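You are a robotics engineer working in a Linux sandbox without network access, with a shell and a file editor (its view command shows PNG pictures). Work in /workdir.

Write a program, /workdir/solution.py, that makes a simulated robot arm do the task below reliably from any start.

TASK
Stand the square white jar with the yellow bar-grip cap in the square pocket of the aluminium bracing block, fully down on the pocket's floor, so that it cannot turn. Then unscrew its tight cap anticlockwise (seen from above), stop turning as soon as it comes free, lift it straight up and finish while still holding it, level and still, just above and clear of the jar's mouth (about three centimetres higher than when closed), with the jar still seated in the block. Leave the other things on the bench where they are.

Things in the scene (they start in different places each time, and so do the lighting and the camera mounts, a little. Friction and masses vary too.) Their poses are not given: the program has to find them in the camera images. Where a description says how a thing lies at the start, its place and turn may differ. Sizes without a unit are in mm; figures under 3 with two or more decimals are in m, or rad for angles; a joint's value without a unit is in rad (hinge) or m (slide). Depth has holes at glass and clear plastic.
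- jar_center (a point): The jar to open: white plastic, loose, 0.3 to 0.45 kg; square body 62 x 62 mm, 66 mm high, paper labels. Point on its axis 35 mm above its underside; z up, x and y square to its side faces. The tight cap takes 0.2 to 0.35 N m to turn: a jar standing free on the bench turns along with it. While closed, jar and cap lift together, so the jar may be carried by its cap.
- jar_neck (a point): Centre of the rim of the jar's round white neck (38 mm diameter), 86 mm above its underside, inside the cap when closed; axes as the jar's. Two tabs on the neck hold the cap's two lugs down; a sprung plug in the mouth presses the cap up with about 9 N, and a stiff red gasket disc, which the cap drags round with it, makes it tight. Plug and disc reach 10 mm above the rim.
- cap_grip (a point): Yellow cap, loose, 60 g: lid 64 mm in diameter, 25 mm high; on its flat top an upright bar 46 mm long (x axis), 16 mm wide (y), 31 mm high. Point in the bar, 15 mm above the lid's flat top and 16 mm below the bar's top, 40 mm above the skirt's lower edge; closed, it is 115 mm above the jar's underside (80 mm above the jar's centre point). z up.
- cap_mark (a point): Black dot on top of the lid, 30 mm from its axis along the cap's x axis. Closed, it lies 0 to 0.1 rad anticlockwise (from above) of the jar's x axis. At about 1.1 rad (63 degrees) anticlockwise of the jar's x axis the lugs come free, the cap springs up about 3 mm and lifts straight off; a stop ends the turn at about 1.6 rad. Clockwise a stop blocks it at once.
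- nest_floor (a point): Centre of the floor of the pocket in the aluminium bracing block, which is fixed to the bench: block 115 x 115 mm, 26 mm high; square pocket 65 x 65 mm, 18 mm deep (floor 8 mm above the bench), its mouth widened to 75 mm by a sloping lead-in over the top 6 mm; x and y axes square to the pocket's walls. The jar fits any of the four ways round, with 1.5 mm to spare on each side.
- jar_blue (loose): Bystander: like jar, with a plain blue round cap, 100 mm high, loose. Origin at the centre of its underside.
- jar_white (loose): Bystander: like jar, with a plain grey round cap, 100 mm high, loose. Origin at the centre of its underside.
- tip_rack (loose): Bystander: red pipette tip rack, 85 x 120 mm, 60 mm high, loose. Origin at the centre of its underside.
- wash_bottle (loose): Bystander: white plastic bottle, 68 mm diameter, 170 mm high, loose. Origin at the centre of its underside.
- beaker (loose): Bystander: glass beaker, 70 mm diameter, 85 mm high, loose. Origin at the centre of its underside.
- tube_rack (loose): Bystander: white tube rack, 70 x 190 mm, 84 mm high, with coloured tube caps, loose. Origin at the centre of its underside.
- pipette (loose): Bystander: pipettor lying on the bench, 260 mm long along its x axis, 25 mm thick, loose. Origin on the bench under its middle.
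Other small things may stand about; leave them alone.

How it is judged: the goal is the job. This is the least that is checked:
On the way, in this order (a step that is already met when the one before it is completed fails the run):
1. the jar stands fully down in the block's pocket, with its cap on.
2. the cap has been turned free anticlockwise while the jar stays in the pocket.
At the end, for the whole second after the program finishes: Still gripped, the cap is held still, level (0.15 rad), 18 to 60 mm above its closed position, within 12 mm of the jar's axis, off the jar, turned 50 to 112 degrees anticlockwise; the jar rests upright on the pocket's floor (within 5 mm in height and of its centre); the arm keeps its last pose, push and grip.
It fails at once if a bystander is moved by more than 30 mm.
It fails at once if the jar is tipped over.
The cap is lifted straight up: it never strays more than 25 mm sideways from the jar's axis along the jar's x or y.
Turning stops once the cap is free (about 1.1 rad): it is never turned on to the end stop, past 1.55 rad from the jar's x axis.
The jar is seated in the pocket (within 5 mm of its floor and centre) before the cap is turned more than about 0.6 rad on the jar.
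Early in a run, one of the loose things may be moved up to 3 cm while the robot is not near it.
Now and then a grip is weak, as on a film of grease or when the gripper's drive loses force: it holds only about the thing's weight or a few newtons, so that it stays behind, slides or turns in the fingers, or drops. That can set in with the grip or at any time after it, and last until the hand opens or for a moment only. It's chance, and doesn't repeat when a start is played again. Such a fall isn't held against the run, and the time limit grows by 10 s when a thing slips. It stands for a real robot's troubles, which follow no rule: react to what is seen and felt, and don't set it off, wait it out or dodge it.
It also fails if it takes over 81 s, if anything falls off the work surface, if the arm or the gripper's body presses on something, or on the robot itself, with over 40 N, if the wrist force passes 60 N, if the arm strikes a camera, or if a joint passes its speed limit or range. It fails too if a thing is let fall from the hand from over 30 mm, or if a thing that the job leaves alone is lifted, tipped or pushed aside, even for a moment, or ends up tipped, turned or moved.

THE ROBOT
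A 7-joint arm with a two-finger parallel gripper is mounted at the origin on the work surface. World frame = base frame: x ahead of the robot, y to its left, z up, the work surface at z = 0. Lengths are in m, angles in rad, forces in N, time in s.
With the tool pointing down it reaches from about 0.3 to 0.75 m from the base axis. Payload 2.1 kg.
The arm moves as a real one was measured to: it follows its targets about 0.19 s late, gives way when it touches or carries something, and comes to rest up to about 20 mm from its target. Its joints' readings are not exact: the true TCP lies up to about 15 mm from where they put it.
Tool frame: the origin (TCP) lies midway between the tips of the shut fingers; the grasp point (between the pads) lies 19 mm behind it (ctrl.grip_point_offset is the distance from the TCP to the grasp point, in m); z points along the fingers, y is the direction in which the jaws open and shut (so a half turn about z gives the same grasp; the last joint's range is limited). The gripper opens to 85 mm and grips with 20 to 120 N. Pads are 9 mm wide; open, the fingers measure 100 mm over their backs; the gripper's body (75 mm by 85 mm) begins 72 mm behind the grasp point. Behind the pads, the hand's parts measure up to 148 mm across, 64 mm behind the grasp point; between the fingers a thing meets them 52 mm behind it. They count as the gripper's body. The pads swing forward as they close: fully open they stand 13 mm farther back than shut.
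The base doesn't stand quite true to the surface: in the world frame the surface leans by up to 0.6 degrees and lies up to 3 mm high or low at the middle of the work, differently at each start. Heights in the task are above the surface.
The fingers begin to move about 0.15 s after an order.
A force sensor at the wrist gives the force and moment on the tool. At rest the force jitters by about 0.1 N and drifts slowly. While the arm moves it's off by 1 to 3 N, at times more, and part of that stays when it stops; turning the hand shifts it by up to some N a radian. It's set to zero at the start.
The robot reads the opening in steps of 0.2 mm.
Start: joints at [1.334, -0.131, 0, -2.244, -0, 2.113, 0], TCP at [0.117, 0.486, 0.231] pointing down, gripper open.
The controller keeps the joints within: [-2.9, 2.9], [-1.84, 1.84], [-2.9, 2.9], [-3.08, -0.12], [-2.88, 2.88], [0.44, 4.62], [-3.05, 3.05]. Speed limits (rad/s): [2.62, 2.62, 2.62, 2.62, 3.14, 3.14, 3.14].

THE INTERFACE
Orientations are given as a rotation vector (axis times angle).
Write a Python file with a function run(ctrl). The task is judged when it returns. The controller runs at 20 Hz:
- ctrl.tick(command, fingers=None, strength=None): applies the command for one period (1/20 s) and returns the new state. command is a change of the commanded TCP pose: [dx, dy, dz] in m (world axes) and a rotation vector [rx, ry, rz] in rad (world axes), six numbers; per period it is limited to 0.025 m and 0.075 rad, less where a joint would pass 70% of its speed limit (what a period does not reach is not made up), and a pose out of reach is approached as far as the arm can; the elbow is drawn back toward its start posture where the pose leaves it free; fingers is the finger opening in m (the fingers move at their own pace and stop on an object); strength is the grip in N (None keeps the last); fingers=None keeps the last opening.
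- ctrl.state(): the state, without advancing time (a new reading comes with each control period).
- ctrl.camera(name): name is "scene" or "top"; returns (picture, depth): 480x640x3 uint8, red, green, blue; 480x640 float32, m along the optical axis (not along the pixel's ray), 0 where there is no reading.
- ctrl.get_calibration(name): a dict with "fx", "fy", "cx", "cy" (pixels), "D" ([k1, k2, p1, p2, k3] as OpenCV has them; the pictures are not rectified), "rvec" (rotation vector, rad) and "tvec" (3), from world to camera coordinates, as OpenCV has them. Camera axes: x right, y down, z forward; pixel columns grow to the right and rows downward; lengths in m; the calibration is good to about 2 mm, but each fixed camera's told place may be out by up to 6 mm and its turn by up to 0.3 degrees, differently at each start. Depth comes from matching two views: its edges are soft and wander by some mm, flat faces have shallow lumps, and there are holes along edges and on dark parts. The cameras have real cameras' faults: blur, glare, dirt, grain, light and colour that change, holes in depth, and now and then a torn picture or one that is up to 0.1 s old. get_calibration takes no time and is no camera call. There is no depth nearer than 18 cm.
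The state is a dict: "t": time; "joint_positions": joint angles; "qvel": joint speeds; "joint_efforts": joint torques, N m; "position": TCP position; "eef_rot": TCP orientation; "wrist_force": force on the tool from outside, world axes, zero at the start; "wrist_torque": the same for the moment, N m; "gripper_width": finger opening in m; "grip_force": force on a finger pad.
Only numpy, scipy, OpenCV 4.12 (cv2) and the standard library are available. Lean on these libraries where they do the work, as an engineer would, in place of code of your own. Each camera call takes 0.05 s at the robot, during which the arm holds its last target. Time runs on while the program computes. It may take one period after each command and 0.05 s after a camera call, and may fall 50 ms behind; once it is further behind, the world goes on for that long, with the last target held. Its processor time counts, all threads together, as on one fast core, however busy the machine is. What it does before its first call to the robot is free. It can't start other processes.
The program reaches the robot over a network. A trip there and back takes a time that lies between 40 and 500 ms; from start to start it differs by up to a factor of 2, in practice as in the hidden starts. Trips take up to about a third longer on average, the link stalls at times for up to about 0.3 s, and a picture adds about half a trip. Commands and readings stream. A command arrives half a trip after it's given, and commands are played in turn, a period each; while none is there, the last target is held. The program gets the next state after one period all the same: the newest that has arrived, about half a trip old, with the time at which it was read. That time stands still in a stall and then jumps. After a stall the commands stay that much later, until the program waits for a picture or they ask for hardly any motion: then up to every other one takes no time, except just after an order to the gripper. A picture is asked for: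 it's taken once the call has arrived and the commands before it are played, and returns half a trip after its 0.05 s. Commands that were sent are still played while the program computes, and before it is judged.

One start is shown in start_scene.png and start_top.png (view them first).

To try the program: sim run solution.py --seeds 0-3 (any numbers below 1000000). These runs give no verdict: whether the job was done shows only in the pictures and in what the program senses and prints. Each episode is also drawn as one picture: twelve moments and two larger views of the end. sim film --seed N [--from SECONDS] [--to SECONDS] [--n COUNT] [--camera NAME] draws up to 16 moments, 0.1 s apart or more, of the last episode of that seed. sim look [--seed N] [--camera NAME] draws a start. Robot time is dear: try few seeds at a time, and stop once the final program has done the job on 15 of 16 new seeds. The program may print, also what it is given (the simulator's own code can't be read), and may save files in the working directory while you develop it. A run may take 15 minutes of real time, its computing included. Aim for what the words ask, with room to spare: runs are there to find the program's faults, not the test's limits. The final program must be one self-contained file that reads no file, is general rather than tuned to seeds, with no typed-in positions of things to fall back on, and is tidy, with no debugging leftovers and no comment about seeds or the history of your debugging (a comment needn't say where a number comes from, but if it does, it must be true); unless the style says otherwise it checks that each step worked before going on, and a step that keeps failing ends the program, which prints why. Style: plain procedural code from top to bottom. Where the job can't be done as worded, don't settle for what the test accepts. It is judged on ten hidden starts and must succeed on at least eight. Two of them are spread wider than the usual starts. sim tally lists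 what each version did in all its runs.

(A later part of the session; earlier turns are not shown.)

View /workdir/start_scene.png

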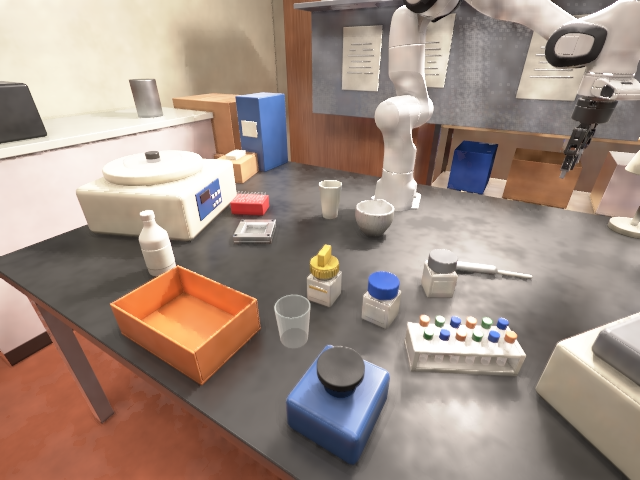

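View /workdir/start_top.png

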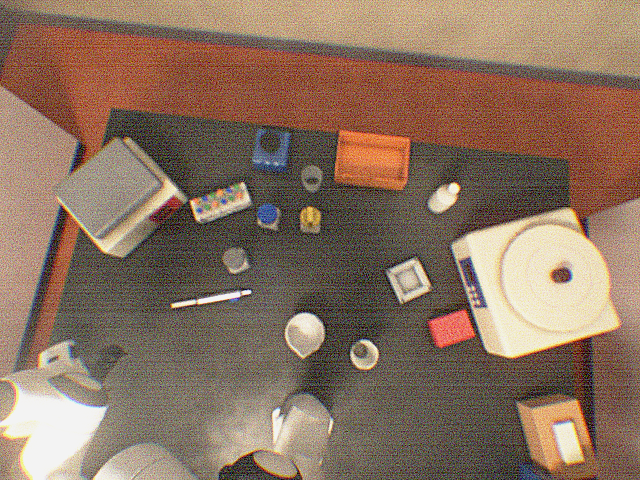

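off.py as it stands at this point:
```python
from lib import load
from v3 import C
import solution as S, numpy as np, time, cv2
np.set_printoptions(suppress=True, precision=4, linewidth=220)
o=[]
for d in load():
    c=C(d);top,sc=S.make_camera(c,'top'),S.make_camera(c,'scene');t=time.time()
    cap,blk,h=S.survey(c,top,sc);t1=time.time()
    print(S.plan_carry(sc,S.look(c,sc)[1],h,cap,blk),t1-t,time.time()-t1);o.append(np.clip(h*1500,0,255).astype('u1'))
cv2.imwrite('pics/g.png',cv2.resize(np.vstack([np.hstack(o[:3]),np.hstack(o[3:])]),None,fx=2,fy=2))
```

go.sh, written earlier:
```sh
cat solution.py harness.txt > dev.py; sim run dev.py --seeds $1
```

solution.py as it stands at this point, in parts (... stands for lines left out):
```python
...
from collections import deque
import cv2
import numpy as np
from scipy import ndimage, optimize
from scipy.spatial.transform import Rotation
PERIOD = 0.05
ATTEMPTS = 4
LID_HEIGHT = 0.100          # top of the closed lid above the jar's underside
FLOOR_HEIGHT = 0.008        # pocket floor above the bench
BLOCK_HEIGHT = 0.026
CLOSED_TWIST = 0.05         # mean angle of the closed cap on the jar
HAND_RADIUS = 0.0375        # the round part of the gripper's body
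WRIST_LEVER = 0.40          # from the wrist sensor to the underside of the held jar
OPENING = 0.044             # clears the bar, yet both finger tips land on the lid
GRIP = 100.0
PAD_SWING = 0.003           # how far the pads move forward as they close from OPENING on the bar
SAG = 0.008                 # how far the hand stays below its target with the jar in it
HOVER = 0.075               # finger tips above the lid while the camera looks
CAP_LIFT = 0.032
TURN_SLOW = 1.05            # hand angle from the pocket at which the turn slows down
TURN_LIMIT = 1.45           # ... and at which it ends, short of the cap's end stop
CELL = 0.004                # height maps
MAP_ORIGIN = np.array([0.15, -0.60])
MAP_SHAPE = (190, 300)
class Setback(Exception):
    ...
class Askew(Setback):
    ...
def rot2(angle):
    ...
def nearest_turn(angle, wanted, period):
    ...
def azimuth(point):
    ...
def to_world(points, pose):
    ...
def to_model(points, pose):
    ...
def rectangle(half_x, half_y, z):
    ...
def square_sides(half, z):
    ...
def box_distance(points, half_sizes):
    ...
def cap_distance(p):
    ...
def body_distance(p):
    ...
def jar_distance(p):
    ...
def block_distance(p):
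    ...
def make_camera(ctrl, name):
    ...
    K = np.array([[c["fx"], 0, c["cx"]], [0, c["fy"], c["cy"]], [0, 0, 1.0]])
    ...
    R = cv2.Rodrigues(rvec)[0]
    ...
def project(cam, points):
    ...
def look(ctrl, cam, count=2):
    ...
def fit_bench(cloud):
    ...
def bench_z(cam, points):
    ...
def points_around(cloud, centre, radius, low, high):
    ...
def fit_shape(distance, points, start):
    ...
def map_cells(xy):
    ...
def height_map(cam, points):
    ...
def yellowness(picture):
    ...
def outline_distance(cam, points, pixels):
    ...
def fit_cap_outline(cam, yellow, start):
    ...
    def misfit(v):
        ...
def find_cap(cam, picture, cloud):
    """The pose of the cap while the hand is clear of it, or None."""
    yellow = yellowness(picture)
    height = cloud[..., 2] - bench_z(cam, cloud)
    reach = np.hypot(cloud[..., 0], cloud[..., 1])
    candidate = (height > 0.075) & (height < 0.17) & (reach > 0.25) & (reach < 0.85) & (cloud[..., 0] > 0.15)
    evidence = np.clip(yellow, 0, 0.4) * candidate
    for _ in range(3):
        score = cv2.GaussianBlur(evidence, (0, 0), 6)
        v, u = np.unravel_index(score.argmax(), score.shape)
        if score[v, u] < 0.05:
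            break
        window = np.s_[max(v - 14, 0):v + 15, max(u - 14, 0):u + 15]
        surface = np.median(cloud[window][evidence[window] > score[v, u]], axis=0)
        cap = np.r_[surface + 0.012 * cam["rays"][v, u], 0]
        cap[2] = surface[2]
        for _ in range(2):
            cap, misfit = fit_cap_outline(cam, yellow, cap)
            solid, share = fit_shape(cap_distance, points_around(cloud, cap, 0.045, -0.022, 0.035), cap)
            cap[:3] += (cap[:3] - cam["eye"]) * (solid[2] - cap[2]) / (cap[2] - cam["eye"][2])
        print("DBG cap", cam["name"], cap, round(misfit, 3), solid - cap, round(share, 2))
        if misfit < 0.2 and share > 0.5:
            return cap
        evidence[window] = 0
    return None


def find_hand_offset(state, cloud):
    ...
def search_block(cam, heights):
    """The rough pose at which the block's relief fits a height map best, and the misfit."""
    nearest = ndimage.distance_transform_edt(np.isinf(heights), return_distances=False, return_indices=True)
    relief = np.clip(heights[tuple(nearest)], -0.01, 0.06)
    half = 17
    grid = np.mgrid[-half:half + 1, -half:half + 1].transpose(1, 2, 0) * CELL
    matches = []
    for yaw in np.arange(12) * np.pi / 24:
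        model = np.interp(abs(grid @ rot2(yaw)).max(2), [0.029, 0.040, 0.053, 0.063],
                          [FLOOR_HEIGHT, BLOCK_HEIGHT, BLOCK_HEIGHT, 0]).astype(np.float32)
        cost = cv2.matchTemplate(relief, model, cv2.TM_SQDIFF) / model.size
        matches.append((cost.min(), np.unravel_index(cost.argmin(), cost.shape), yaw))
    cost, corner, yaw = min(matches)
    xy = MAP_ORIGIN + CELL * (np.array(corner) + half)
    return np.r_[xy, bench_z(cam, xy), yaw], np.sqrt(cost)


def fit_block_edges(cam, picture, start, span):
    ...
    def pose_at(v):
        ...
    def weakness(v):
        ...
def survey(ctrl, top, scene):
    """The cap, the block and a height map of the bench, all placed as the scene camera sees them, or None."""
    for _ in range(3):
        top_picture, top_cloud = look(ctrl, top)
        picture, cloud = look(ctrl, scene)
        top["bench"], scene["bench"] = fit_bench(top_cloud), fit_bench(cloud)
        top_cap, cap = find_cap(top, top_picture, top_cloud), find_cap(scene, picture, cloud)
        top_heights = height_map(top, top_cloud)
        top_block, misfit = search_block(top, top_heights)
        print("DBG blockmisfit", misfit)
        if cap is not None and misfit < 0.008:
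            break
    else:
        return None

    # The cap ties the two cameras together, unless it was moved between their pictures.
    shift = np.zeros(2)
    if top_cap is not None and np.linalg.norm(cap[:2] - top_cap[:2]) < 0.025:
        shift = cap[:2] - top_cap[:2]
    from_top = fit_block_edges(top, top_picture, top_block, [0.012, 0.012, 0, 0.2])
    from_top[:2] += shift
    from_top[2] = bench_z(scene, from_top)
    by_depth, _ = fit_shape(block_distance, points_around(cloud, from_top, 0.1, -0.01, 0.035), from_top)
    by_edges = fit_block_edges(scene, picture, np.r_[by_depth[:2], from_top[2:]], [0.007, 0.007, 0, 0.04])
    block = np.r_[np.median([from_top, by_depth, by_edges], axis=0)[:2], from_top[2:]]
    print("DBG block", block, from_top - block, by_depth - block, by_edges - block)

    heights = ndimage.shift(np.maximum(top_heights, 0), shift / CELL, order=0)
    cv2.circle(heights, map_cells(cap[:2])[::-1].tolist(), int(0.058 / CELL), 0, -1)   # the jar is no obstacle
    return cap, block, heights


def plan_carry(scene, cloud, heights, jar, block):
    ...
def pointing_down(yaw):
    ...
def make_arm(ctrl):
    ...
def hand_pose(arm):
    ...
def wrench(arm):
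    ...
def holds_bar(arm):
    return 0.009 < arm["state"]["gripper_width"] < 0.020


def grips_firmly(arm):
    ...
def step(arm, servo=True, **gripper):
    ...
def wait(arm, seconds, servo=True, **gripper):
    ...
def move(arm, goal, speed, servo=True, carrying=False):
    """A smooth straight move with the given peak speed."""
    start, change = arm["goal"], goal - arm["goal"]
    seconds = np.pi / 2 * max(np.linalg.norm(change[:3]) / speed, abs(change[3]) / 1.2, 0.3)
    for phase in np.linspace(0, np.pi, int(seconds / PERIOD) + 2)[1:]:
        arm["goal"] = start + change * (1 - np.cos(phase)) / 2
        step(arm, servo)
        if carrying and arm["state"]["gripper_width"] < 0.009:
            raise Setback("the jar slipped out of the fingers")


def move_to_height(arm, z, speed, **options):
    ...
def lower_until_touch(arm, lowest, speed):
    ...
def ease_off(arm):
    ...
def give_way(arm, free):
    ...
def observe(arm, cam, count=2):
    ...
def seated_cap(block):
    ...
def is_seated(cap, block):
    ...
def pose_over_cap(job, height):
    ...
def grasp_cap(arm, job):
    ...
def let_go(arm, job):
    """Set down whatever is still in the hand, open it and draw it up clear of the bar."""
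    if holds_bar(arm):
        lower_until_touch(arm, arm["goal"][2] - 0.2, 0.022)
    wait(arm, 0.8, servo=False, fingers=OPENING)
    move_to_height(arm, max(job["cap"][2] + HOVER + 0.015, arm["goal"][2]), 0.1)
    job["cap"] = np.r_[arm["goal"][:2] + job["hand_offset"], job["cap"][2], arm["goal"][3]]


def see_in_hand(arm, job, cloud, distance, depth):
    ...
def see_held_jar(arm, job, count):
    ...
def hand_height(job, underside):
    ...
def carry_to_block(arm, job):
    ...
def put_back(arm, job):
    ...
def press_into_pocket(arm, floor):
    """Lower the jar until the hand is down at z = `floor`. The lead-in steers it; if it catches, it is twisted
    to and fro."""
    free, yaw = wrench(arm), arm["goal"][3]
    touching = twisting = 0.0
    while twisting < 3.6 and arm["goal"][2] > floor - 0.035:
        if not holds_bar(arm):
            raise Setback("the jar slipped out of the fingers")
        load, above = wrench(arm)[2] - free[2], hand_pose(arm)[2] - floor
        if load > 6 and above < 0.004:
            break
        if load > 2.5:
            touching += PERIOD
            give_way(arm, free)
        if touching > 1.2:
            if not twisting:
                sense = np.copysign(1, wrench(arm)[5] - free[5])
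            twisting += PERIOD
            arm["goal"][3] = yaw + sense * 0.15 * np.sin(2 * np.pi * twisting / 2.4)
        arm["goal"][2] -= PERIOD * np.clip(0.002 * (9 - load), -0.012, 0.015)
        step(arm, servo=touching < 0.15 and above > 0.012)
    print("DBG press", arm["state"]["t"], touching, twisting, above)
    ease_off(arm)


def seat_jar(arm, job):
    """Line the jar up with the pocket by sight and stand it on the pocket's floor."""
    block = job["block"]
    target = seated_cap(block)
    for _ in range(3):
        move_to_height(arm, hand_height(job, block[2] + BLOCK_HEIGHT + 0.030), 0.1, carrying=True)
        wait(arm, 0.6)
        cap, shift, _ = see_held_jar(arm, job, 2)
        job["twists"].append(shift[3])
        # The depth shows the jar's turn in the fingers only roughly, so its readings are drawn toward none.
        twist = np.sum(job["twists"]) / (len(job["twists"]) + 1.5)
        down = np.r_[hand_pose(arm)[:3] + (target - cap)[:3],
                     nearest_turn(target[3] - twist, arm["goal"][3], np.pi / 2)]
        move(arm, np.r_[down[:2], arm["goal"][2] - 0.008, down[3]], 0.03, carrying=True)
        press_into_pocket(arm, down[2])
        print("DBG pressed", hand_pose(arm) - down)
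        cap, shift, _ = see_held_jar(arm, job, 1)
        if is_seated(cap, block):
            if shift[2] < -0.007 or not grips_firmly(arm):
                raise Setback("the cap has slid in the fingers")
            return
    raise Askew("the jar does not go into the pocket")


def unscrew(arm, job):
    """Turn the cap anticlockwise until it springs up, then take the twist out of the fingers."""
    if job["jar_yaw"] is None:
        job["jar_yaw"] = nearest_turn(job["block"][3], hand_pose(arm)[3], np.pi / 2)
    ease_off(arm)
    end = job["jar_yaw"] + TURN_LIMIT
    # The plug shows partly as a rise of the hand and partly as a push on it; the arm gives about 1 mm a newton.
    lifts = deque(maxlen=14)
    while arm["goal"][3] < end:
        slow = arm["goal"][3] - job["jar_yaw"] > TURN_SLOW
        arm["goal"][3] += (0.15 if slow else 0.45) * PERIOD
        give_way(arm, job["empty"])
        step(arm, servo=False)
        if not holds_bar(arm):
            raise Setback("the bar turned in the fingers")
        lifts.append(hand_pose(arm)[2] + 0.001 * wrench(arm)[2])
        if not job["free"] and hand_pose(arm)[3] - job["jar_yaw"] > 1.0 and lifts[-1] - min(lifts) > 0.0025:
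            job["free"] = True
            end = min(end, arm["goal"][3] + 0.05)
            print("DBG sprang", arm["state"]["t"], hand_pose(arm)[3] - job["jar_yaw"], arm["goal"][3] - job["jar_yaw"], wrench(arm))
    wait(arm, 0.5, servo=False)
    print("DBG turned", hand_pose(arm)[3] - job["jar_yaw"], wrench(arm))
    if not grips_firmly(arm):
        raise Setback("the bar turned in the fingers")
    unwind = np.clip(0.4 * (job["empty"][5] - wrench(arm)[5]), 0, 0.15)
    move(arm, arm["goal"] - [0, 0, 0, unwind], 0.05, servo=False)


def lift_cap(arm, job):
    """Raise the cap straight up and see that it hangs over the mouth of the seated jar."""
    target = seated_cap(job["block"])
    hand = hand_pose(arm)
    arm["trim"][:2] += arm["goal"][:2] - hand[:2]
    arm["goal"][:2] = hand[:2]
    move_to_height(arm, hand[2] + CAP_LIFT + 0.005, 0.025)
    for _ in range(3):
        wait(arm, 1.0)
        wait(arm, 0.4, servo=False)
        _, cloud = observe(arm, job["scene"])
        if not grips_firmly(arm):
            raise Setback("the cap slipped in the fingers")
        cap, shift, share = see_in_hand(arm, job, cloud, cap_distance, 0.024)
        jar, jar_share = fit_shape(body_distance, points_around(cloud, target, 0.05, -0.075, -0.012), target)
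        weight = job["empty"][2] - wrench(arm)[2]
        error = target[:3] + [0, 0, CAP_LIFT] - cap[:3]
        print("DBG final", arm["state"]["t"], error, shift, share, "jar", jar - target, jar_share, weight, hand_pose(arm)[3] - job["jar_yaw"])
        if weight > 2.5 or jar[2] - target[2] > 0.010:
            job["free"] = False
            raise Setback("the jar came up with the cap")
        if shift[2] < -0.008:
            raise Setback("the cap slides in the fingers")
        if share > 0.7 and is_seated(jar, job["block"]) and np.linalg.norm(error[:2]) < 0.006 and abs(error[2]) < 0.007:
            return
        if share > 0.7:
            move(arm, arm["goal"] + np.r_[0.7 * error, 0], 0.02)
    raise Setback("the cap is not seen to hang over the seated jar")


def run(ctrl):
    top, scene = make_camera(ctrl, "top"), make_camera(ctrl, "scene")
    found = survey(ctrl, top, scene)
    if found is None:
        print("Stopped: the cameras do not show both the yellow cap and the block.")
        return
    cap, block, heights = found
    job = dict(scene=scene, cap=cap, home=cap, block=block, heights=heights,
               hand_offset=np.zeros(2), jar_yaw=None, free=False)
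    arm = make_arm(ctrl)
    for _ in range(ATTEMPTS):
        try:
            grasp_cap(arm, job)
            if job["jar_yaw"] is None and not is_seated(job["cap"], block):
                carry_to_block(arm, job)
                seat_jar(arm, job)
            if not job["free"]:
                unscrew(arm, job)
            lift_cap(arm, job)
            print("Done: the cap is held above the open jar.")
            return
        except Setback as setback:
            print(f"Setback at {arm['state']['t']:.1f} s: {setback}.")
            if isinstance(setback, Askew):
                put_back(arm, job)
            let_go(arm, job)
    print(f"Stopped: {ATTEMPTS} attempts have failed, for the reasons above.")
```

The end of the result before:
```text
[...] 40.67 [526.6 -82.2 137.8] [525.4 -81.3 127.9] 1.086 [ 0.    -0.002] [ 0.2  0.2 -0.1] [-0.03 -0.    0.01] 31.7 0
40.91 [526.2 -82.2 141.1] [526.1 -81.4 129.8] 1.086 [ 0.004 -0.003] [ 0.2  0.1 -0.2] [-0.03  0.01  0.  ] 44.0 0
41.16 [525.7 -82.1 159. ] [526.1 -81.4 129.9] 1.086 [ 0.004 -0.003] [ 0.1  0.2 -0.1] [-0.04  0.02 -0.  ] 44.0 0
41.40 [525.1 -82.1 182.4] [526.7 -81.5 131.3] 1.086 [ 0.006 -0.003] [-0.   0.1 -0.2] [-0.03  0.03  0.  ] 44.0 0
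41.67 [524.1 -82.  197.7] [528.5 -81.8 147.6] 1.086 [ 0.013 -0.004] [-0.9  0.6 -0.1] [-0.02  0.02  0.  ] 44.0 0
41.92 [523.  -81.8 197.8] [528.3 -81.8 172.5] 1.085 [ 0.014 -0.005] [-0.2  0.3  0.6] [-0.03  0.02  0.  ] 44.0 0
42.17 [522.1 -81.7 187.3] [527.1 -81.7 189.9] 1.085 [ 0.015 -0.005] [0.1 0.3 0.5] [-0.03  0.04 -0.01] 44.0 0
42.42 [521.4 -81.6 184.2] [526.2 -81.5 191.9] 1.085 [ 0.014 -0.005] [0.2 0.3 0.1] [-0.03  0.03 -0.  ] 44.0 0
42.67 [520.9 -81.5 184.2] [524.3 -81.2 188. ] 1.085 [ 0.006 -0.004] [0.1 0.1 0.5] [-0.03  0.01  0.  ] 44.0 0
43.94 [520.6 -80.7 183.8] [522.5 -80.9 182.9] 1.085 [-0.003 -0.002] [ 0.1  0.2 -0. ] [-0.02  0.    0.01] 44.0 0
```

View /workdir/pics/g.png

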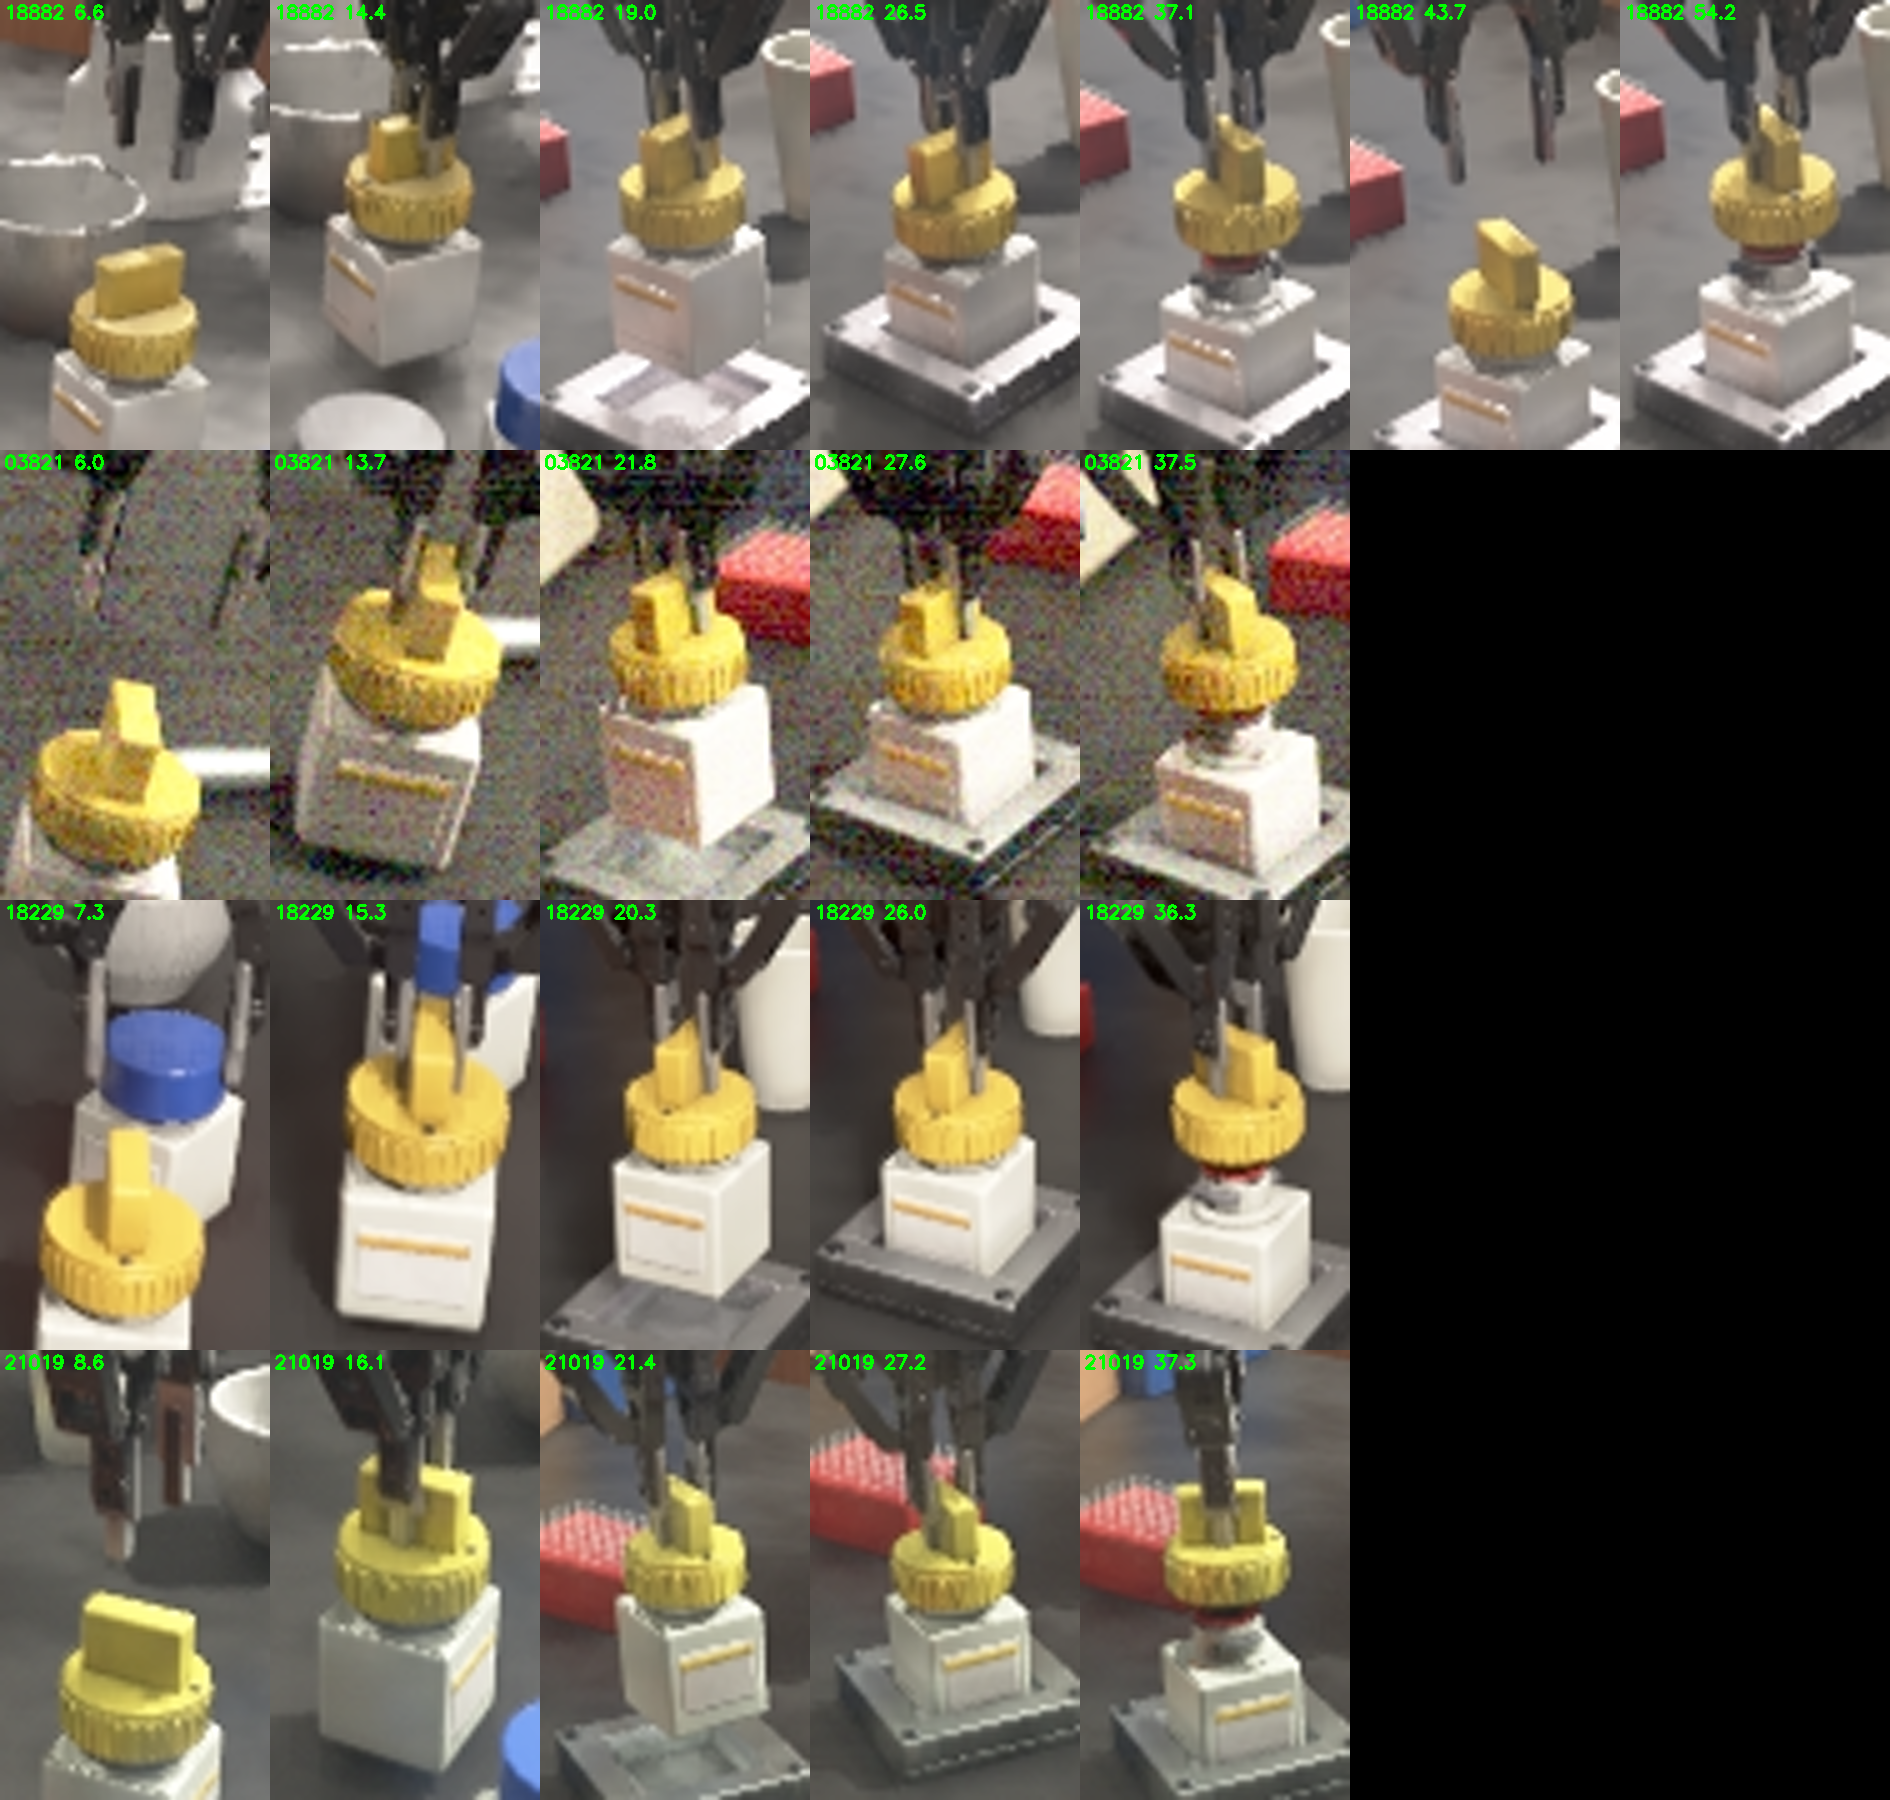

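```bash
cd /workdir; python3 - <<'E'
s=open('solution.py').read()
def rep(a,b):
    global s
    assert s.count(a)==1,a
    s=s.replace(a,b)
rep('''        model = np.interp(abs(grid @ rot2(yaw)).max(2), [0.029, 0.040, 0.053, 0.063],
                          [FLOOR_HEIGHT, BLOCK_HEIGHT, BLOCK_HEIGHT, 0]).astype(np.float32)
        cost = cv2.matchTemplate(relief, model, cv2.TM_SQDIFF) / model.size
''','''        out = abs(grid @ rot2(yaw)).max(2)
        model = np.interp(out, [0.029, 0.040, 0.053, 0.063], [FLOOR_HEIGHT, BLOCK_HEIGHT, BLOCK_HEIGHT, 0])
        mask = (out < 0.068).astype(np.float32)
        cost = cv2.matchTemplate(relief, model.astype(np.float32), cv2.TM_SQDIFF, mask=mask) / mask.sum()
''')
rep("    half = 17\n","    half = 22\n")
rep("misfit < 0.008","misfit < 0.010")
rep('''    shift = np.zeros(2)
    if top_cap is not None and np.linalg.norm(cap[:2] - top_cap[:2]) < 0.025:
        shift = cap[:2] - top_cap[:2]
''','''    tied = top_cap is not None and np.linalg.norm(cap[:2] - top_cap[:2]) < 0.025
    shift = cap[:2] - top_cap[:2] if tied else np.zeros(2)
''')
rep('''[0.007, 0.007, 0, 0.04])
    block = np.r_[np.median([from_top, by_depth, by_edges], axis=0)[:2], from_top[2:]]
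''','''[0.007, 0.007, 0, 0.1])
    # Two estimates from the side that disagree mean that the block is partly hidden from there.
    agree = np.linalg.norm(by_depth[:2] - by_edges[:2]) < 0.006 or not tied
    block = np.median([from_top, by_depth, by_edges], axis=0) if agree else from_top
''')
rep("return 0.009 < arm","return 0.005 < arm")
rep('''["gripper_width"] < 0.009''','''["gripper_width"] < 0.005''')
rep("arm[\"goal\"][2] - 0.2, 0.022)","arm[\"goal\"][2] - 0.12, 0.015)")
rep('''    for _ in range(3):
        move_to_height(arm, hand_height(job, block[2]''','''    toward_camera = rot2(azimuth(job["scene"]["eye"] - block[:3]))[:, 0]
    for nudge in (0, 0.004, -0.004):   # after a miss, the aim shifts along the line of sight, where it is least sure
        move_to_height(arm, hand_height(job, block[2]''')
rep('''        move(arm, np.r_[down[:2], arm["goal"][2] - 0.008''','''        move(arm, np.r_[down[:2] + nudge * toward_camera, arm["goal"][2] - 0.008''')
rep('''                raise Setback("the cap has slid in the fingers")
''','''                raise Setback("the cap has slid in the fingers")
            job["lid_in_hand"][:3] += shift[:3]
''')
rep('''    lifts = deque(maxlen=14)
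''','''    lifts = deque(maxlen=14)
    job["free"] = False
''')
rep("arm[\"goal\"][3] + 0.05)","arm[\"goal\"][3] + 0.04)")
rep('''    unwind = np.clip''','''    job["free"] = True   # at the turn's limit it is taken to be free even if no spring was felt; the lift will tell
    unwind = np.clip''')
rep('''    job["free"] = False
    while''','''    while''')
i=s.index('''    for _ in range(3):
        wait(arm, 1.0)''');j=s.index('''    raise Setback("the cap is not seen''')
s=s[:i]+'''    sunk = 0.0
    for _ in range(4):
        wait(arm, 1.0)
        wait(arm, 0.4, servo=False)
        _, cloud = observe(arm, job["scene"])
        if not grips_firmly(arm):
            raise Setback("the cap slipped in the fingers")
        cap, shift, share = see_in_hand(arm, job, cloud, cap_distance, 0.024)
        jar, jar_share = fit_shape(body_distance, points_around(cloud, target, 0.05, -0.075, -0.012), target)
        weight = job["empty"][2] - wrench(arm)[2]
        error = target[:3] + [0, 0, CAP_LIFT] - cap[:3]
        print("DBG final", arm["state"]["t"], error, shift, share, "jar", jar - target, jar_share, weight, hand_pose(arm)[3] - job["jar_yaw"])
        if weight > 2.5 or jar[2] - target[2] > 0.014:
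            job["free"] = False
            raise Setback("the jar came up with the cap")
        if share < 0.7:
            continue
        sliding, sunk = -shift[2] > sunk + 0.006, -shift[2]
        if sunk > 0.015:
            raise Setback("the cap slides in the fingers")
        if not sliding and np.linalg.norm(error[:2]) < 0.006 and abs(error[2]) < 0.007:
            return
        move(arm, arm["goal"] + np.r_[0.7 * error, 0], 0.02)
'''+s[j:]
rep('''            if job["jar_yaw"] is None and not is_seated(job["cap"], block):
                carry_to_block(arm, job)
''','''            if not job["free"] and not is_seated(job["cap"], block):
                if job["jar_yaw"] is not None:
                    raise Setback("the jar has come out of the pocket with its cap half undone")
                carry_to_block(arm, job)
''')
rep('''        if load > 2.5:
''','''        if not touching and 0.0175 < above < 0.0183: print("DBG rim", hand_pose(arm) - arm["goal"], Rotation.from_rotvec(arm["state"]["eef_rot"]).apply([0, 0, 1]))
        if load > 2.5:
''')
open('solution.py','w').write(s)
E
python3 off.py | grep block; bash go.sh 10-17 | grep -v "DBG cap top"
```

```text
DBG blockmisfit 0.004712121
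DBG block [ 0.4579 -0.1076  0.0059  0.9074] [-0.0026 -0.0015  0.      0.0063] [ 0.0003  0.     -0.0002  0.    ] [ 0.      0.0018  0.     -0.0053]
DBG blockmisfit 0.005083743
DBG block [ 0.4844 -0.1751  0.0004  1.0351] [-0.0052 -0.0038  0.      0.    ] [ 0.      0.     -0.0004 -0.0169] [0.0012 0.0012 0.     0.0002]
DBG blockmisfit 0.004744008
DBG block [ 0.4096 -0.087  -0.0051  0.9665] [-0.0023 -0.0026  0.     -0.0221] [0.     0.     0.0003 0.    ] [0.0011 0.0019 0.     0.0035]
DBG blockmisfit 0.0044728145
DBG block [ 0.5295 -0.043  -0.0023  0.0915] [-0.0026 -0.0005  0.      0.0057] [ 0.0004  0.0002 -0.0004 -0.0363] [0. 0. 0. 0.]
DBG blockmisfit 0.005564128
DBG block [ 0.5147 -0.0746  0.0086  1.415 ] [-0.0002 -0.0019  0.      0.    ] [ 0.      0.      0.0001 -0.0053] [0.0008 0.0018 0.     0.0144]
DBG blockmisfit 0.0046813674
DBG block [ 0.6065 -0.1714  0.0041  0.0748] [-0.0058 -0.0035  0.     -0.0001] [ 0.      0.     -0.0003  0.0103] [0.0019 0.     0.     0.    ]
seed 10: ran (44.97 s, 1.45 s of it while the program computed)
  peaks (forces smoothed over 0.04 s; joint_speed as a share of its limit): {'wrist_N': 8.55, 'joint_speed': 0.38}
  printed:
    DBG cap scene [0.4292 0.3462 0.1041 1.8616] 0.013 [-0.0018 -0.0006  0.      0.0803] 0.95
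    DBG blockmisfit 0.005103464
    DBG block [ 0.5122 -0.2666 -0.002   1.4128] [ 0.0037 -0.0064  0.     -0.0061] [0.     0.     0.0003 0.0462] [-0.0006  0.0011  0.      0.    ]
    DBG cap scene [0.4272 0.3461 0.1035 1.7702] 0.02 [ 0.0003 -0.0008  0.      0.1642] 0.95
    DBG hover 7.6917 [0.4272 0.3461 0.1035 1.7702] [-0.0027  0.0058]
    DBG touch 16.15 [0.0001 0.0002 0.0038 0.0004]
    DBG held 18.7667 [-0.0052 -0.0002 -0.0011  0.3026] 0.96 to block [-0.09    0.6123  0.0042  0.6139] 0.614
    DBG plan [array([0.5697, 0.3048]), array([ 0.5122, -0.2666])] 0.07264444
    DBG held 28.575 [-0.002   0.0061 -0.0027  0.3191] 0.96 to block [-0.0022  0.0074  0.0422 -1.2488] 0.322
    DBG rim [ 0.0039 -0.0002 -0.0023  0.0193] [ 0.0023  0.0083 -1.    ]
    DBG rim [ 0.004  -0.0003 -0.0021  0.018 ] [ 0.0025  0.0084 -1.    ]
    DBG press 32.975 1.2500000000000004 0.1 0.000987791453099865
    DBG pressed [ 0.0029  0.0007  0.0006 -0.0287]
    DBG held 34.0 [-0.0037  0.0055 -0.0024  0.257 ] 0.9 to block [ 0.0014  0.0001  0.0011 -1.532 ] 0.039
    DBG sprang 37.7917 1.0066243712876775 1.1385523544601783 [-3.2008  2.4866  3.0007  0.6091  1.0829 -0.3355]
    DBG turned 1.1314718511776245 [-2.214   1.6497  3.0963  0.3892  0.7425 -0.3134]
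    DBG final 43.45 [-0.0015 -0.0019  0.0013] [ 0.0007  0.0007 -0.0009  0.0251] 0.9877551020408163 jar [ 0.0002 -0.001   0.0067  0.0424] 0.7751937984496124 0.7873513292578731 1.063694095918467
    Done: the cap is held above the open jar.
    LOG 25458 43.5
seed 11: ran (38.43 s, 1.11 s of it while the program computed)
  peaks (forces smoothed over 0.04 s; joint_speed as a share of its limit): {'wrist_N': 8.19, 'joint_speed': 0.22}
  printed:
    DBG cap scene [0.4934 0.0785 0.0964 0.957 ] 0.057 [ 0.0001 -0.0018  0.      0.0179] 0.97
    DBG blockmisfit 0.004836931
    DBG block [ 0.4313 -0.2133 -0.0008 -0.0078] [-0.0003 -0.0027  0.     -0.0002] [ 0.0009  0.     -0.0003  0.0064] [0.     0.0011 0.     0.    ]
    DBG cap scene [0.4949 0.0793 0.0973 0.9636] 0.069 [-0.0011 -0.0027  0.     -0.024 ] 0.97
    DBG hover 7.3333 [0.4949 0.0793 0.0973 0.9636] [-0.0006 -0.0026]
    DBG touch 12.2083 [ 0.0003  0.      0.0026 -0.0004]
    DBG held 15.0667 [-0.0065  0.0022 -0.001  -0.0424] 0.93 to block [0.0561 0.297  0.0002 0.8811] -0.69
    DBG plan [array([ 0.4313, -0.2133])] 0.059000000000000004
    DBG held 20.5 [-0.0036  0.0057  0.0024 -0.0179] 0.91 to block [-0.0103  0.008   0.0507  0.0036] 0.004
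    DBG rim [ 0.0028 -0.0013  0.0033 -0.0085] [-0.002  -0.0008 -1.    ]
    DBG press 25.0167 0.3 0.0 0.0022579957833941816
    DBG pressed [ 0.0029 -0.0013  0.0016  0.0017]
    DBG held 26.1917 [-0.0056  0.0038  0.0006 -0.067 ] 0.87 to block [ 0.0009 -0.0036  0.0001 -0.0486] -0.049
    DBG sprang 30.9333 1.2491941937477489 1.3497382064236425 [-2.1802  1.3966  3.4712  0.4253  0.6851 -0.3205]
    DBG turned 1.3680058332043408 [-1.6746  1.3778  3.3025  0.3169  0.5776 -0.3205]
    DBG final 36.9167 [0.0007 0.0005 0.    ] [  0.0014   0.0009   0.0004 -15.0846] 0.9387755102040817 jar [-0.003  -0.0035  0.0111 -0.0258] 0.7555110220440882 0.9794769169306232 1.2656610573904696
    Done: the cap is held above the open jar.
    LOG 38223 36.9667
seed 12: ran (39.66 s, 1.57 s of it while the program computed)
  peaks (forces smoothed over 0.04 s; joint_speed as a share of its limit): {'wrist_N': 7.83, 'joint_speed': 0.22}
  printed:
    DBG cap scene [0.6554 0.2138 0.0959 1.7808] 0.018 [0.0016 0.0011 0.     0.0285] 0.97
    DBG blockmisfit 0.0048100324
    DBG block [ 0.5332 -0.2689 -0.0012  0.235 ] [-0.0054 -0.001   0.      0.    ] [ 0.      0.     -0.      0.0157] [ 0.0004  0.0004  0.     -0.0139]
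    DBG cap scene [0.6563 0.2139 0.0966 1.7813] 0.017 [0.0006 0.0007 0.     0.0829] 0.97
    DBG hover 8.2917 [0.6563 0.2139 0.0966 1.7813] [-0.0048  0.0017]
    DBG touch 12.8333 [ 0.0001 -0.      0.0097 -0.0004]
    DBG held 15.5333 [-0.0038 -0.0001 -0.0006  0.0607] 0.98 to block [ 0.1207  0.4834 -0.0031 -1.5843] -0.014
    DBG plan [array([ 0.6129, -0.0321]), array([ 0.5332, -0.2689])] 0.059000000000000004
    DBG held 22.2583 [-0.0003  0.0037  0.001   0.0762] 0.9 to block [-0.0031  0.0071  0.0476 -1.487 ] 0.084
    DBG rim [ 0.0003  0.0004 -0.0004  0.0074] [-0.0005 -0.0008 -1.    ]
    DBG press 26.6167 0.44999999999999996 0.0 0.00024249461853868837
    DBG pressed [ 0.0029  0.0003  0.0001 -0.0006]
    DBG held 27.6917 [-0.0001  0.0032 -0.0004 -0.0622] 0.92 to block [ 0.0032 -0.0002 -0.0013 -1.6722] -0.101
    DBG sprang 32.2583 1.1840369924094913 1.3159002699102964 [-2.2198  1.2471  2.6423  0.2282  0.7541 -0.2992]
    DBG turned 1.2962810467813894 [-1.216   2.046   1.8555  0.4349  0.3434 -0.3081]
    DBG final 38.125 [ 0.0013 -0.0027  0.001 ] [ -0.0001   0.0014   0.0017 238.375 ] 0.9845360824742269 jar [ 0.0026  0.0017  0.0031 -0.0123] 0.7169459962756052 0.5080321999089171 1.2272122144236068
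    Done: the cap is held above the open jar.
    LOG 58101 38.125
seed 13: ran (38.93 s, 1.23 s of it while the program computed)
  peaks (forces smoothed over 0.04 s; joint_speed as a share of its limit): {'wrist_N': 9.92, 'joint_speed': 0.32}
  printed:
    DBG cap scene [0.4509 0.1627 0.0967 0.574 ] 0.03 [ 0.0026 -0.0011  0.      0.0227] 0.96
    DBG blockmisfit 0.0048538893
    DBG block [ 0.4013 -0.2334 -0.0047 -0.0437] [-0.0006  0.0017  0.      0.0015] [0.0018 0.     0.0001 0.    ] [ 0.     -0.0022  0.     -0.0054]
    DBG cap scene [0.4523 0.1631 0.0974 0.5731] 0.03 [ 0.0011 -0.002   0.      0.0233] 0.96
    DBG hover 6.7667 [0.4523 0.1631 0.0974 0.5731] [-0.0102 -0.0005]
    DBG touch 11.5 [ 0.0013  0.0004  0.0063 -0.0006]
    DBG held 14.425 [-0.0009  0.0019 -0.0014  0.0365] 0.94 to block [0.0475 0.3994 0.0028 0.6059] 0.606
    DBG plan [array([0.4044, 0.1309]), array([ 0.4013, -0.2334])] 0.059000000000000004
    DBG held 21.05 [-0.0017  0.005  -0.0021 -0.0076] 0.94 to block [-0.0006  0.0071  0.0446 -0.006 ] -0.006
    DBG rim [ 0.0046 -0.0026  0.0057  0.0005] [-0.002  0.001 -1.   ]
    DBG press 25.4833 0.25 0.0 0.00010408251515155176
    DBG pressed [ 0.0014 -0.0001 -0.0005  0.0004]
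    DBG held 26.7833 [-0.0013  0.005   0.0001  0.0526] 0.89 to block [ 0.0022 -0.0006  0.002   0.0444] 0.044
    DBG sprang 31.3917 1.2140322224283355 1.3167344456531698 [-1.5639  1.5943  3.0383  0.372   0.5606 -0.317 ]
    DBG turned 1.3341125735318147 [-0.6393  1.2309  2.4368  0.2582  0.3955 -0.3018]
    DBG final 37.3667 [-0.0022  0.0025  0.0001] [ 0.0019 -0.0009 -0.0012  0.2693] 0.9459459459459459 jar [-0.0007 -0.002   0.0063  0.0825] 0.7990654205607477 0.8081157549269355 1.2405279469779473
    Done: the cap is held above the open jar.
    LOG 50953 37.3667
seed 14: ran (39.78 s, 1.52 s of it while the program computed)
  peaks (forces smoothed over 0.04 s; joint_speed as a share of its limit): {'wrist_N': 8.03, 'joint_speed': 0.24}
  printed:
    DBG cap scene [0.5657 0.3346 0.0988 2.1536] 0.03 [0.0002 0.0008 0.     0.2025] 0.98
    DBG blockmisfit 0.005116821
    DBG block [ 0.615  -0.073  -0.0007  0.5435] [-0.001  -0.0039  0.     -0.0001] [ 0.      0.     -0.0002  0.0214] [0.0004 0.0017 0.     0.    ]
    DBG cap scene [0.5653 0.3344 0.0987 2.1336] 0.022 [0.0004 0.0007 0.     0.2263] 0.97
    DBG hover 7.4167 [0.5653 0.3344 0.0987 2.1336] [-0.0028  0.0018]
    DBG touch 12.2917 [ 0.0001 -0.      0.005  -0.0004]
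    DBG held 14.9333 [-0.0028 -0.0022 -0.0014  0.1063] 0.98 to block [-0.0511  0.4059 -0.0015 -1.4954] 0.075
    DBG plan [array([ 0.615, -0.073])] 0.12650035
    DBG held 22.5167 [ 0.0002  0.0035 -0.0011  0.0698] 0.96 to block [ 0.001   0.0051  0.0449 -1.4948] 0.076
    DBG rim [0.0002 0.0015 0.0003 0.0081] [ 0.001   0.0062 -1.    ]
    DBG press 26.8083 0.44999999999999996 0.0 0.0005844556031912168
    DBG pressed [ 0.0009  0.0002  0.0005 -0.0012]
    DBG held 27.775 [ 0.      0.0023 -0.0008  0.0424] 0.96 to block [ 0.0007 -0.001   0.001  -1.5797] -0.009
    DBG sprang 32.5583 1.2151808555391241 1.3346894765181956 [-1.9744  0.5212  1.7556 -0.0247  0.5023 -0.339 ]
    DBG turned 1.3288256626591228 [-1.8024  0.2146  1.8372 -0.016   0.5757 -0.3335]
    DBG final 38.2917 [ 0.0018 -0.001  -0.0005] [-0.0005  0.0037 -0.0005 -0.2332] 0.9435736677115988 jar [ 0.0013 -0.      0.0057 -0.003 ] 0.7673410404624278 0.2143946109984095 1.2444570886491617
    Done: the cap is held above the open jar.
    LOG 69665 38.3417
seed 15: ran (36.95 s, 1.22 s of it while the program computed)
  peaks (forces smoothed over 0.04 s; joint_speed as a share of its limit): {'wrist_N': 8.35, 'joint_speed': 0.27}
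  printed:
    DBG cap scene [ 0.5587  0.1027  0.0959 -0.0758] 0.026 [-0.0017  0.0008  0.      0.0282] 0.94
    DBG blockmisfit 0.004521375
    DBG block [ 0.4534 -0.0625 -0.0068  0.3495] [-0.0016 -0.004   0.      0.0001] [ 0.0003  0.0001 -0.0004  0.    ] [ 0.      0.      0.     -0.0062]
    DBG cap scene [0.5597 0.103  0.0965 3.0708] 0.025 [-0.0022  0.0004  0.      0.0386] 0.96
    DBG hover 7.225 [0.5597 0.103  0.0965 3.0708] [-0.0036  0.0004]
    DBG touch 11.875 [ 0.0001  0.0016  0.0058 -0.0061]
    DBG held 14.6667 [-0.0021  0.0024 -0.0006  0.1128] 0.97 to block [ 0.1056  0.1686  0.0017 -0.3572] -0.357
    DBG plan [array([ 0.4534, -0.0625])] 0.059000000000000004
    DBG held 19.25 [-0.0007  0.0048 -0.0023  0.0745] 0.94 to block [-0.0027  0.0045  0.0409  0.0523] 0.052
    DBG rim [-0.0026 -0.0006  0.001   0.0113] [ 0.0027 -0.0024 -1.    ]
    DBG rim [-0.0025 -0.0005  0.0012  0.0111] [ 0.0026 -0.0022 -1.    ]
    DBG press 23.6333 0.39999999999999997 0.0 -0.0016364708241087128
    DBG pressed [ 0.0016 -0.0008 -0.0018 -0.0011]
    DBG held 24.7083 [-0.0014  0.0038 -0.0014  0.0585] 0.93 to block [ 0.0011 -0.0019 -0.0007  0.0038] 0.004
    DBG sprang 29.4667 1.189895277053489 1.3239666713775837 [-3.3963 -0.2109  3.5867 -0.1775  0.9376 -0.3071]
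    DBG turned 1.3089990310948258 [-4.5026  0.4334  4.5798 -0.0237  1.2808 -0.309 ]
    DBG final 35.4167 [ 0.0004 -0.0017  0.0035] [-0.0027  0.0046 -0.0001 -0.0475] 0.969811320754717 jar [-0.0016 -0.0027  0.008   0.0625] 0.8090737240075614 -0.17052508284233597 1.2519417037417515
    Done: the cap is held above the open jar.
    LOG 64283 35.4167
seed 16: ran (38.63 s, 1.38 s of it while the program computed)
  peaks (forces smoothed over 0.04 s; joint_speed as a share of its limit): {'wrist_N': 8.4, 'joint_speed': 0.24}
  printed:
    DBG cap scene [0.4976 0.3295 0.0992 2.2834] 0.019 [0.     0.0016 0.     0.0102] 0.93
    DBG blockmisfit 0.005464097
    DBG block [ 0.4802 -0.106  -0.0011  0.009 ] [-0.0015 -0.004   0.     -0.    ] [0.     0.     0.0002 0.0168] [0.0042 0.     0.     0.    ]
    DBG cap scene [0.4974 0.3294 0.099  2.2817] 0.02 [ 0.0004  0.0019  0.     -0.0067] 0.94
    DBG hover 7.0 [0.4974 0.3294 0.099  2.2817] [0.0028 0.0033]
    DBG touch 11.7083 [-0.0009  0.0015  0.0067 -0.0044]
    DBG held 14.4417 [-0.0033 -0.0032 -0.0012  0.0392] 0.98 to block [ 0.0154  0.4311 -0.0026 -0.8796] 0.691
    DBG plan [array([0.368 , 0.1138]), array([ 0.4802, -0.106 ])] 0.103271514
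    DBG held 21.8333 [-0.0047  0.0048 -0.0025  0.0406] 0.93 to block [-0.0089  0.004   0.0433 -1.5296] 0.041
    DBG rim [-0.0001 -0.0002 -0.0015  0.0001] [-0.0008 -0.0003 -1.    ]
    DBG press 25.9917 0.3 0.0 -0.0010569329662610538
    DBG pressed [ 0.0024 -0.001  -0.0011  0.0001]
    DBG held 26.9167 [-0.004   0.0044 -0.0028  0.0299] 0.94 to block [ 0.003  -0.0013 -0.0013 -1.5637] 0.007
    DBG sprang 31.475 1.2233680296088316 1.3097063703361658 [-3.7353  1.1458  2.3456  0.0814  0.9114 -0.3454]
    DBG turned 1.3342493843950352 [-2.7183  0.6194  1.7033  0.0507  0.609  -0.3582]
    DBG final 37.15 [-0.0013 -0.0033 -0.0004] [0.0048 0.005  0.001  0.3879] 0.9626168224299065 jar [ 0.0013  0.0009  0.0055 -0.013 ] 0.7652173913043478 -0.23414201193648032 1.2254007592588823
    Done: the cap is held above the open jar.
    LOG 06205 37.2167
seed 17: ran (38.68 s, 1.43 s of it while the program computed)
  peaks (forces smoothed over 0.04 s; joint_speed as a share of its limit): {'wrist_N': 7.01, 'joint_speed': 0.2}
  printed:
    DBG cap scene [ 0.5725  0.2533  0.104  -0.0497] 0.017 [0.0002 0.0011 0.     0.0325] 0.97
    DBG blockmisfit 0.0049243
    DBG block [ 0.5446 -0.1827  0.0013  0.2099] [-0.0054 -0.0024  0.     -0.0045] [ 0.      0.     -0.0001  0.0013] [0.0004 0.0006 0.     0.    ]
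    DBG cap scene [ 0.572   0.2531  0.1037 -0.0541] 0.016 [0.0009 0.0019 0.     0.0279] 0.96
    DBG hover 6.1833 [ 0.572   0.2531  0.1037 -0.0541] [0.003  0.0019]
    DBG touch 10.8917 [ 0.0001 -0.0001  0.004  -0.0001]
    DBG held 13.55 [ 0.002  -0.0017 -0.0003 -0.0039] 0.95 to block [ 0.0321  0.4346  0.0017 -0.3177] -0.318
    DBG plan [array([ 0.5446, -0.1827])] 0.12754956
    DBG held 21.2083 [0.006  0.0101 0.0004 0.0919] 0.94 to block [0.01   0.0087 0.0463 0.0877] 0.088
    DBG rim [-0.0002  0.0018 -0.0009  0.0011] [ 0.0043  0.0073 -1.    ]
    DBG rim [-0.0001  0.0018 -0.0006  0.001 ] [ 0.0043  0.0073 -1.    ]
    DBG press 26.05 0.65 0.0 -0.001334225768220551
    DBG pressed [ 0.0029  0.0021 -0.0019  0.003 ]
    DBG held 26.9583 [ 0.0057  0.008  -0.0001  0.0214] 0.93 to block [ 0.0026 -0.0005 -0.002  -0.0001] -0.0
    DBG sprang 31.5167 1.1858717954006726 1.2998564406560527 [ 1.3617 -0.24    1.4886 -0.1984 -0.436  -0.3344]
    DBG turned 1.3060369980231479 [ 2.4966 -0.5723  0.5609 -0.279  -0.7076 -0.3392]
    DBG final 37.2083 [-0.0004 -0.0013  0.0044] [-0.0052  0.0045  0.0008 -0.2255] 0.9543726235741445 jar [0.0007 0.     0.0131 0.0519] 0.7583333333333333 0.14685488378316425 1.1957498901918604
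    Done: the cap is held above the open jar.
    LOG 75269 37.2667
seed 10 drawn, picture: /workdir/pics/film_23_10.png
seed 11 drawn, picture: /workdir/pics/film_23_11.png
seed 12 drawn, picture: /workdir/pics/film_23_12.png
seed 13 drawn, picture: /workdir/pics/film_23_13.png
seed 14 drawn, picture: /workdir/pics/film_23_14.png
seed 15 drawn, picture: /workdir/pics/film_23_15.png
seed 16 drawn, picture: /workdir/pics/film_23_16.png
seed 17 drawn, picture: /workdir/pics/film_23_17.png
8 run
```

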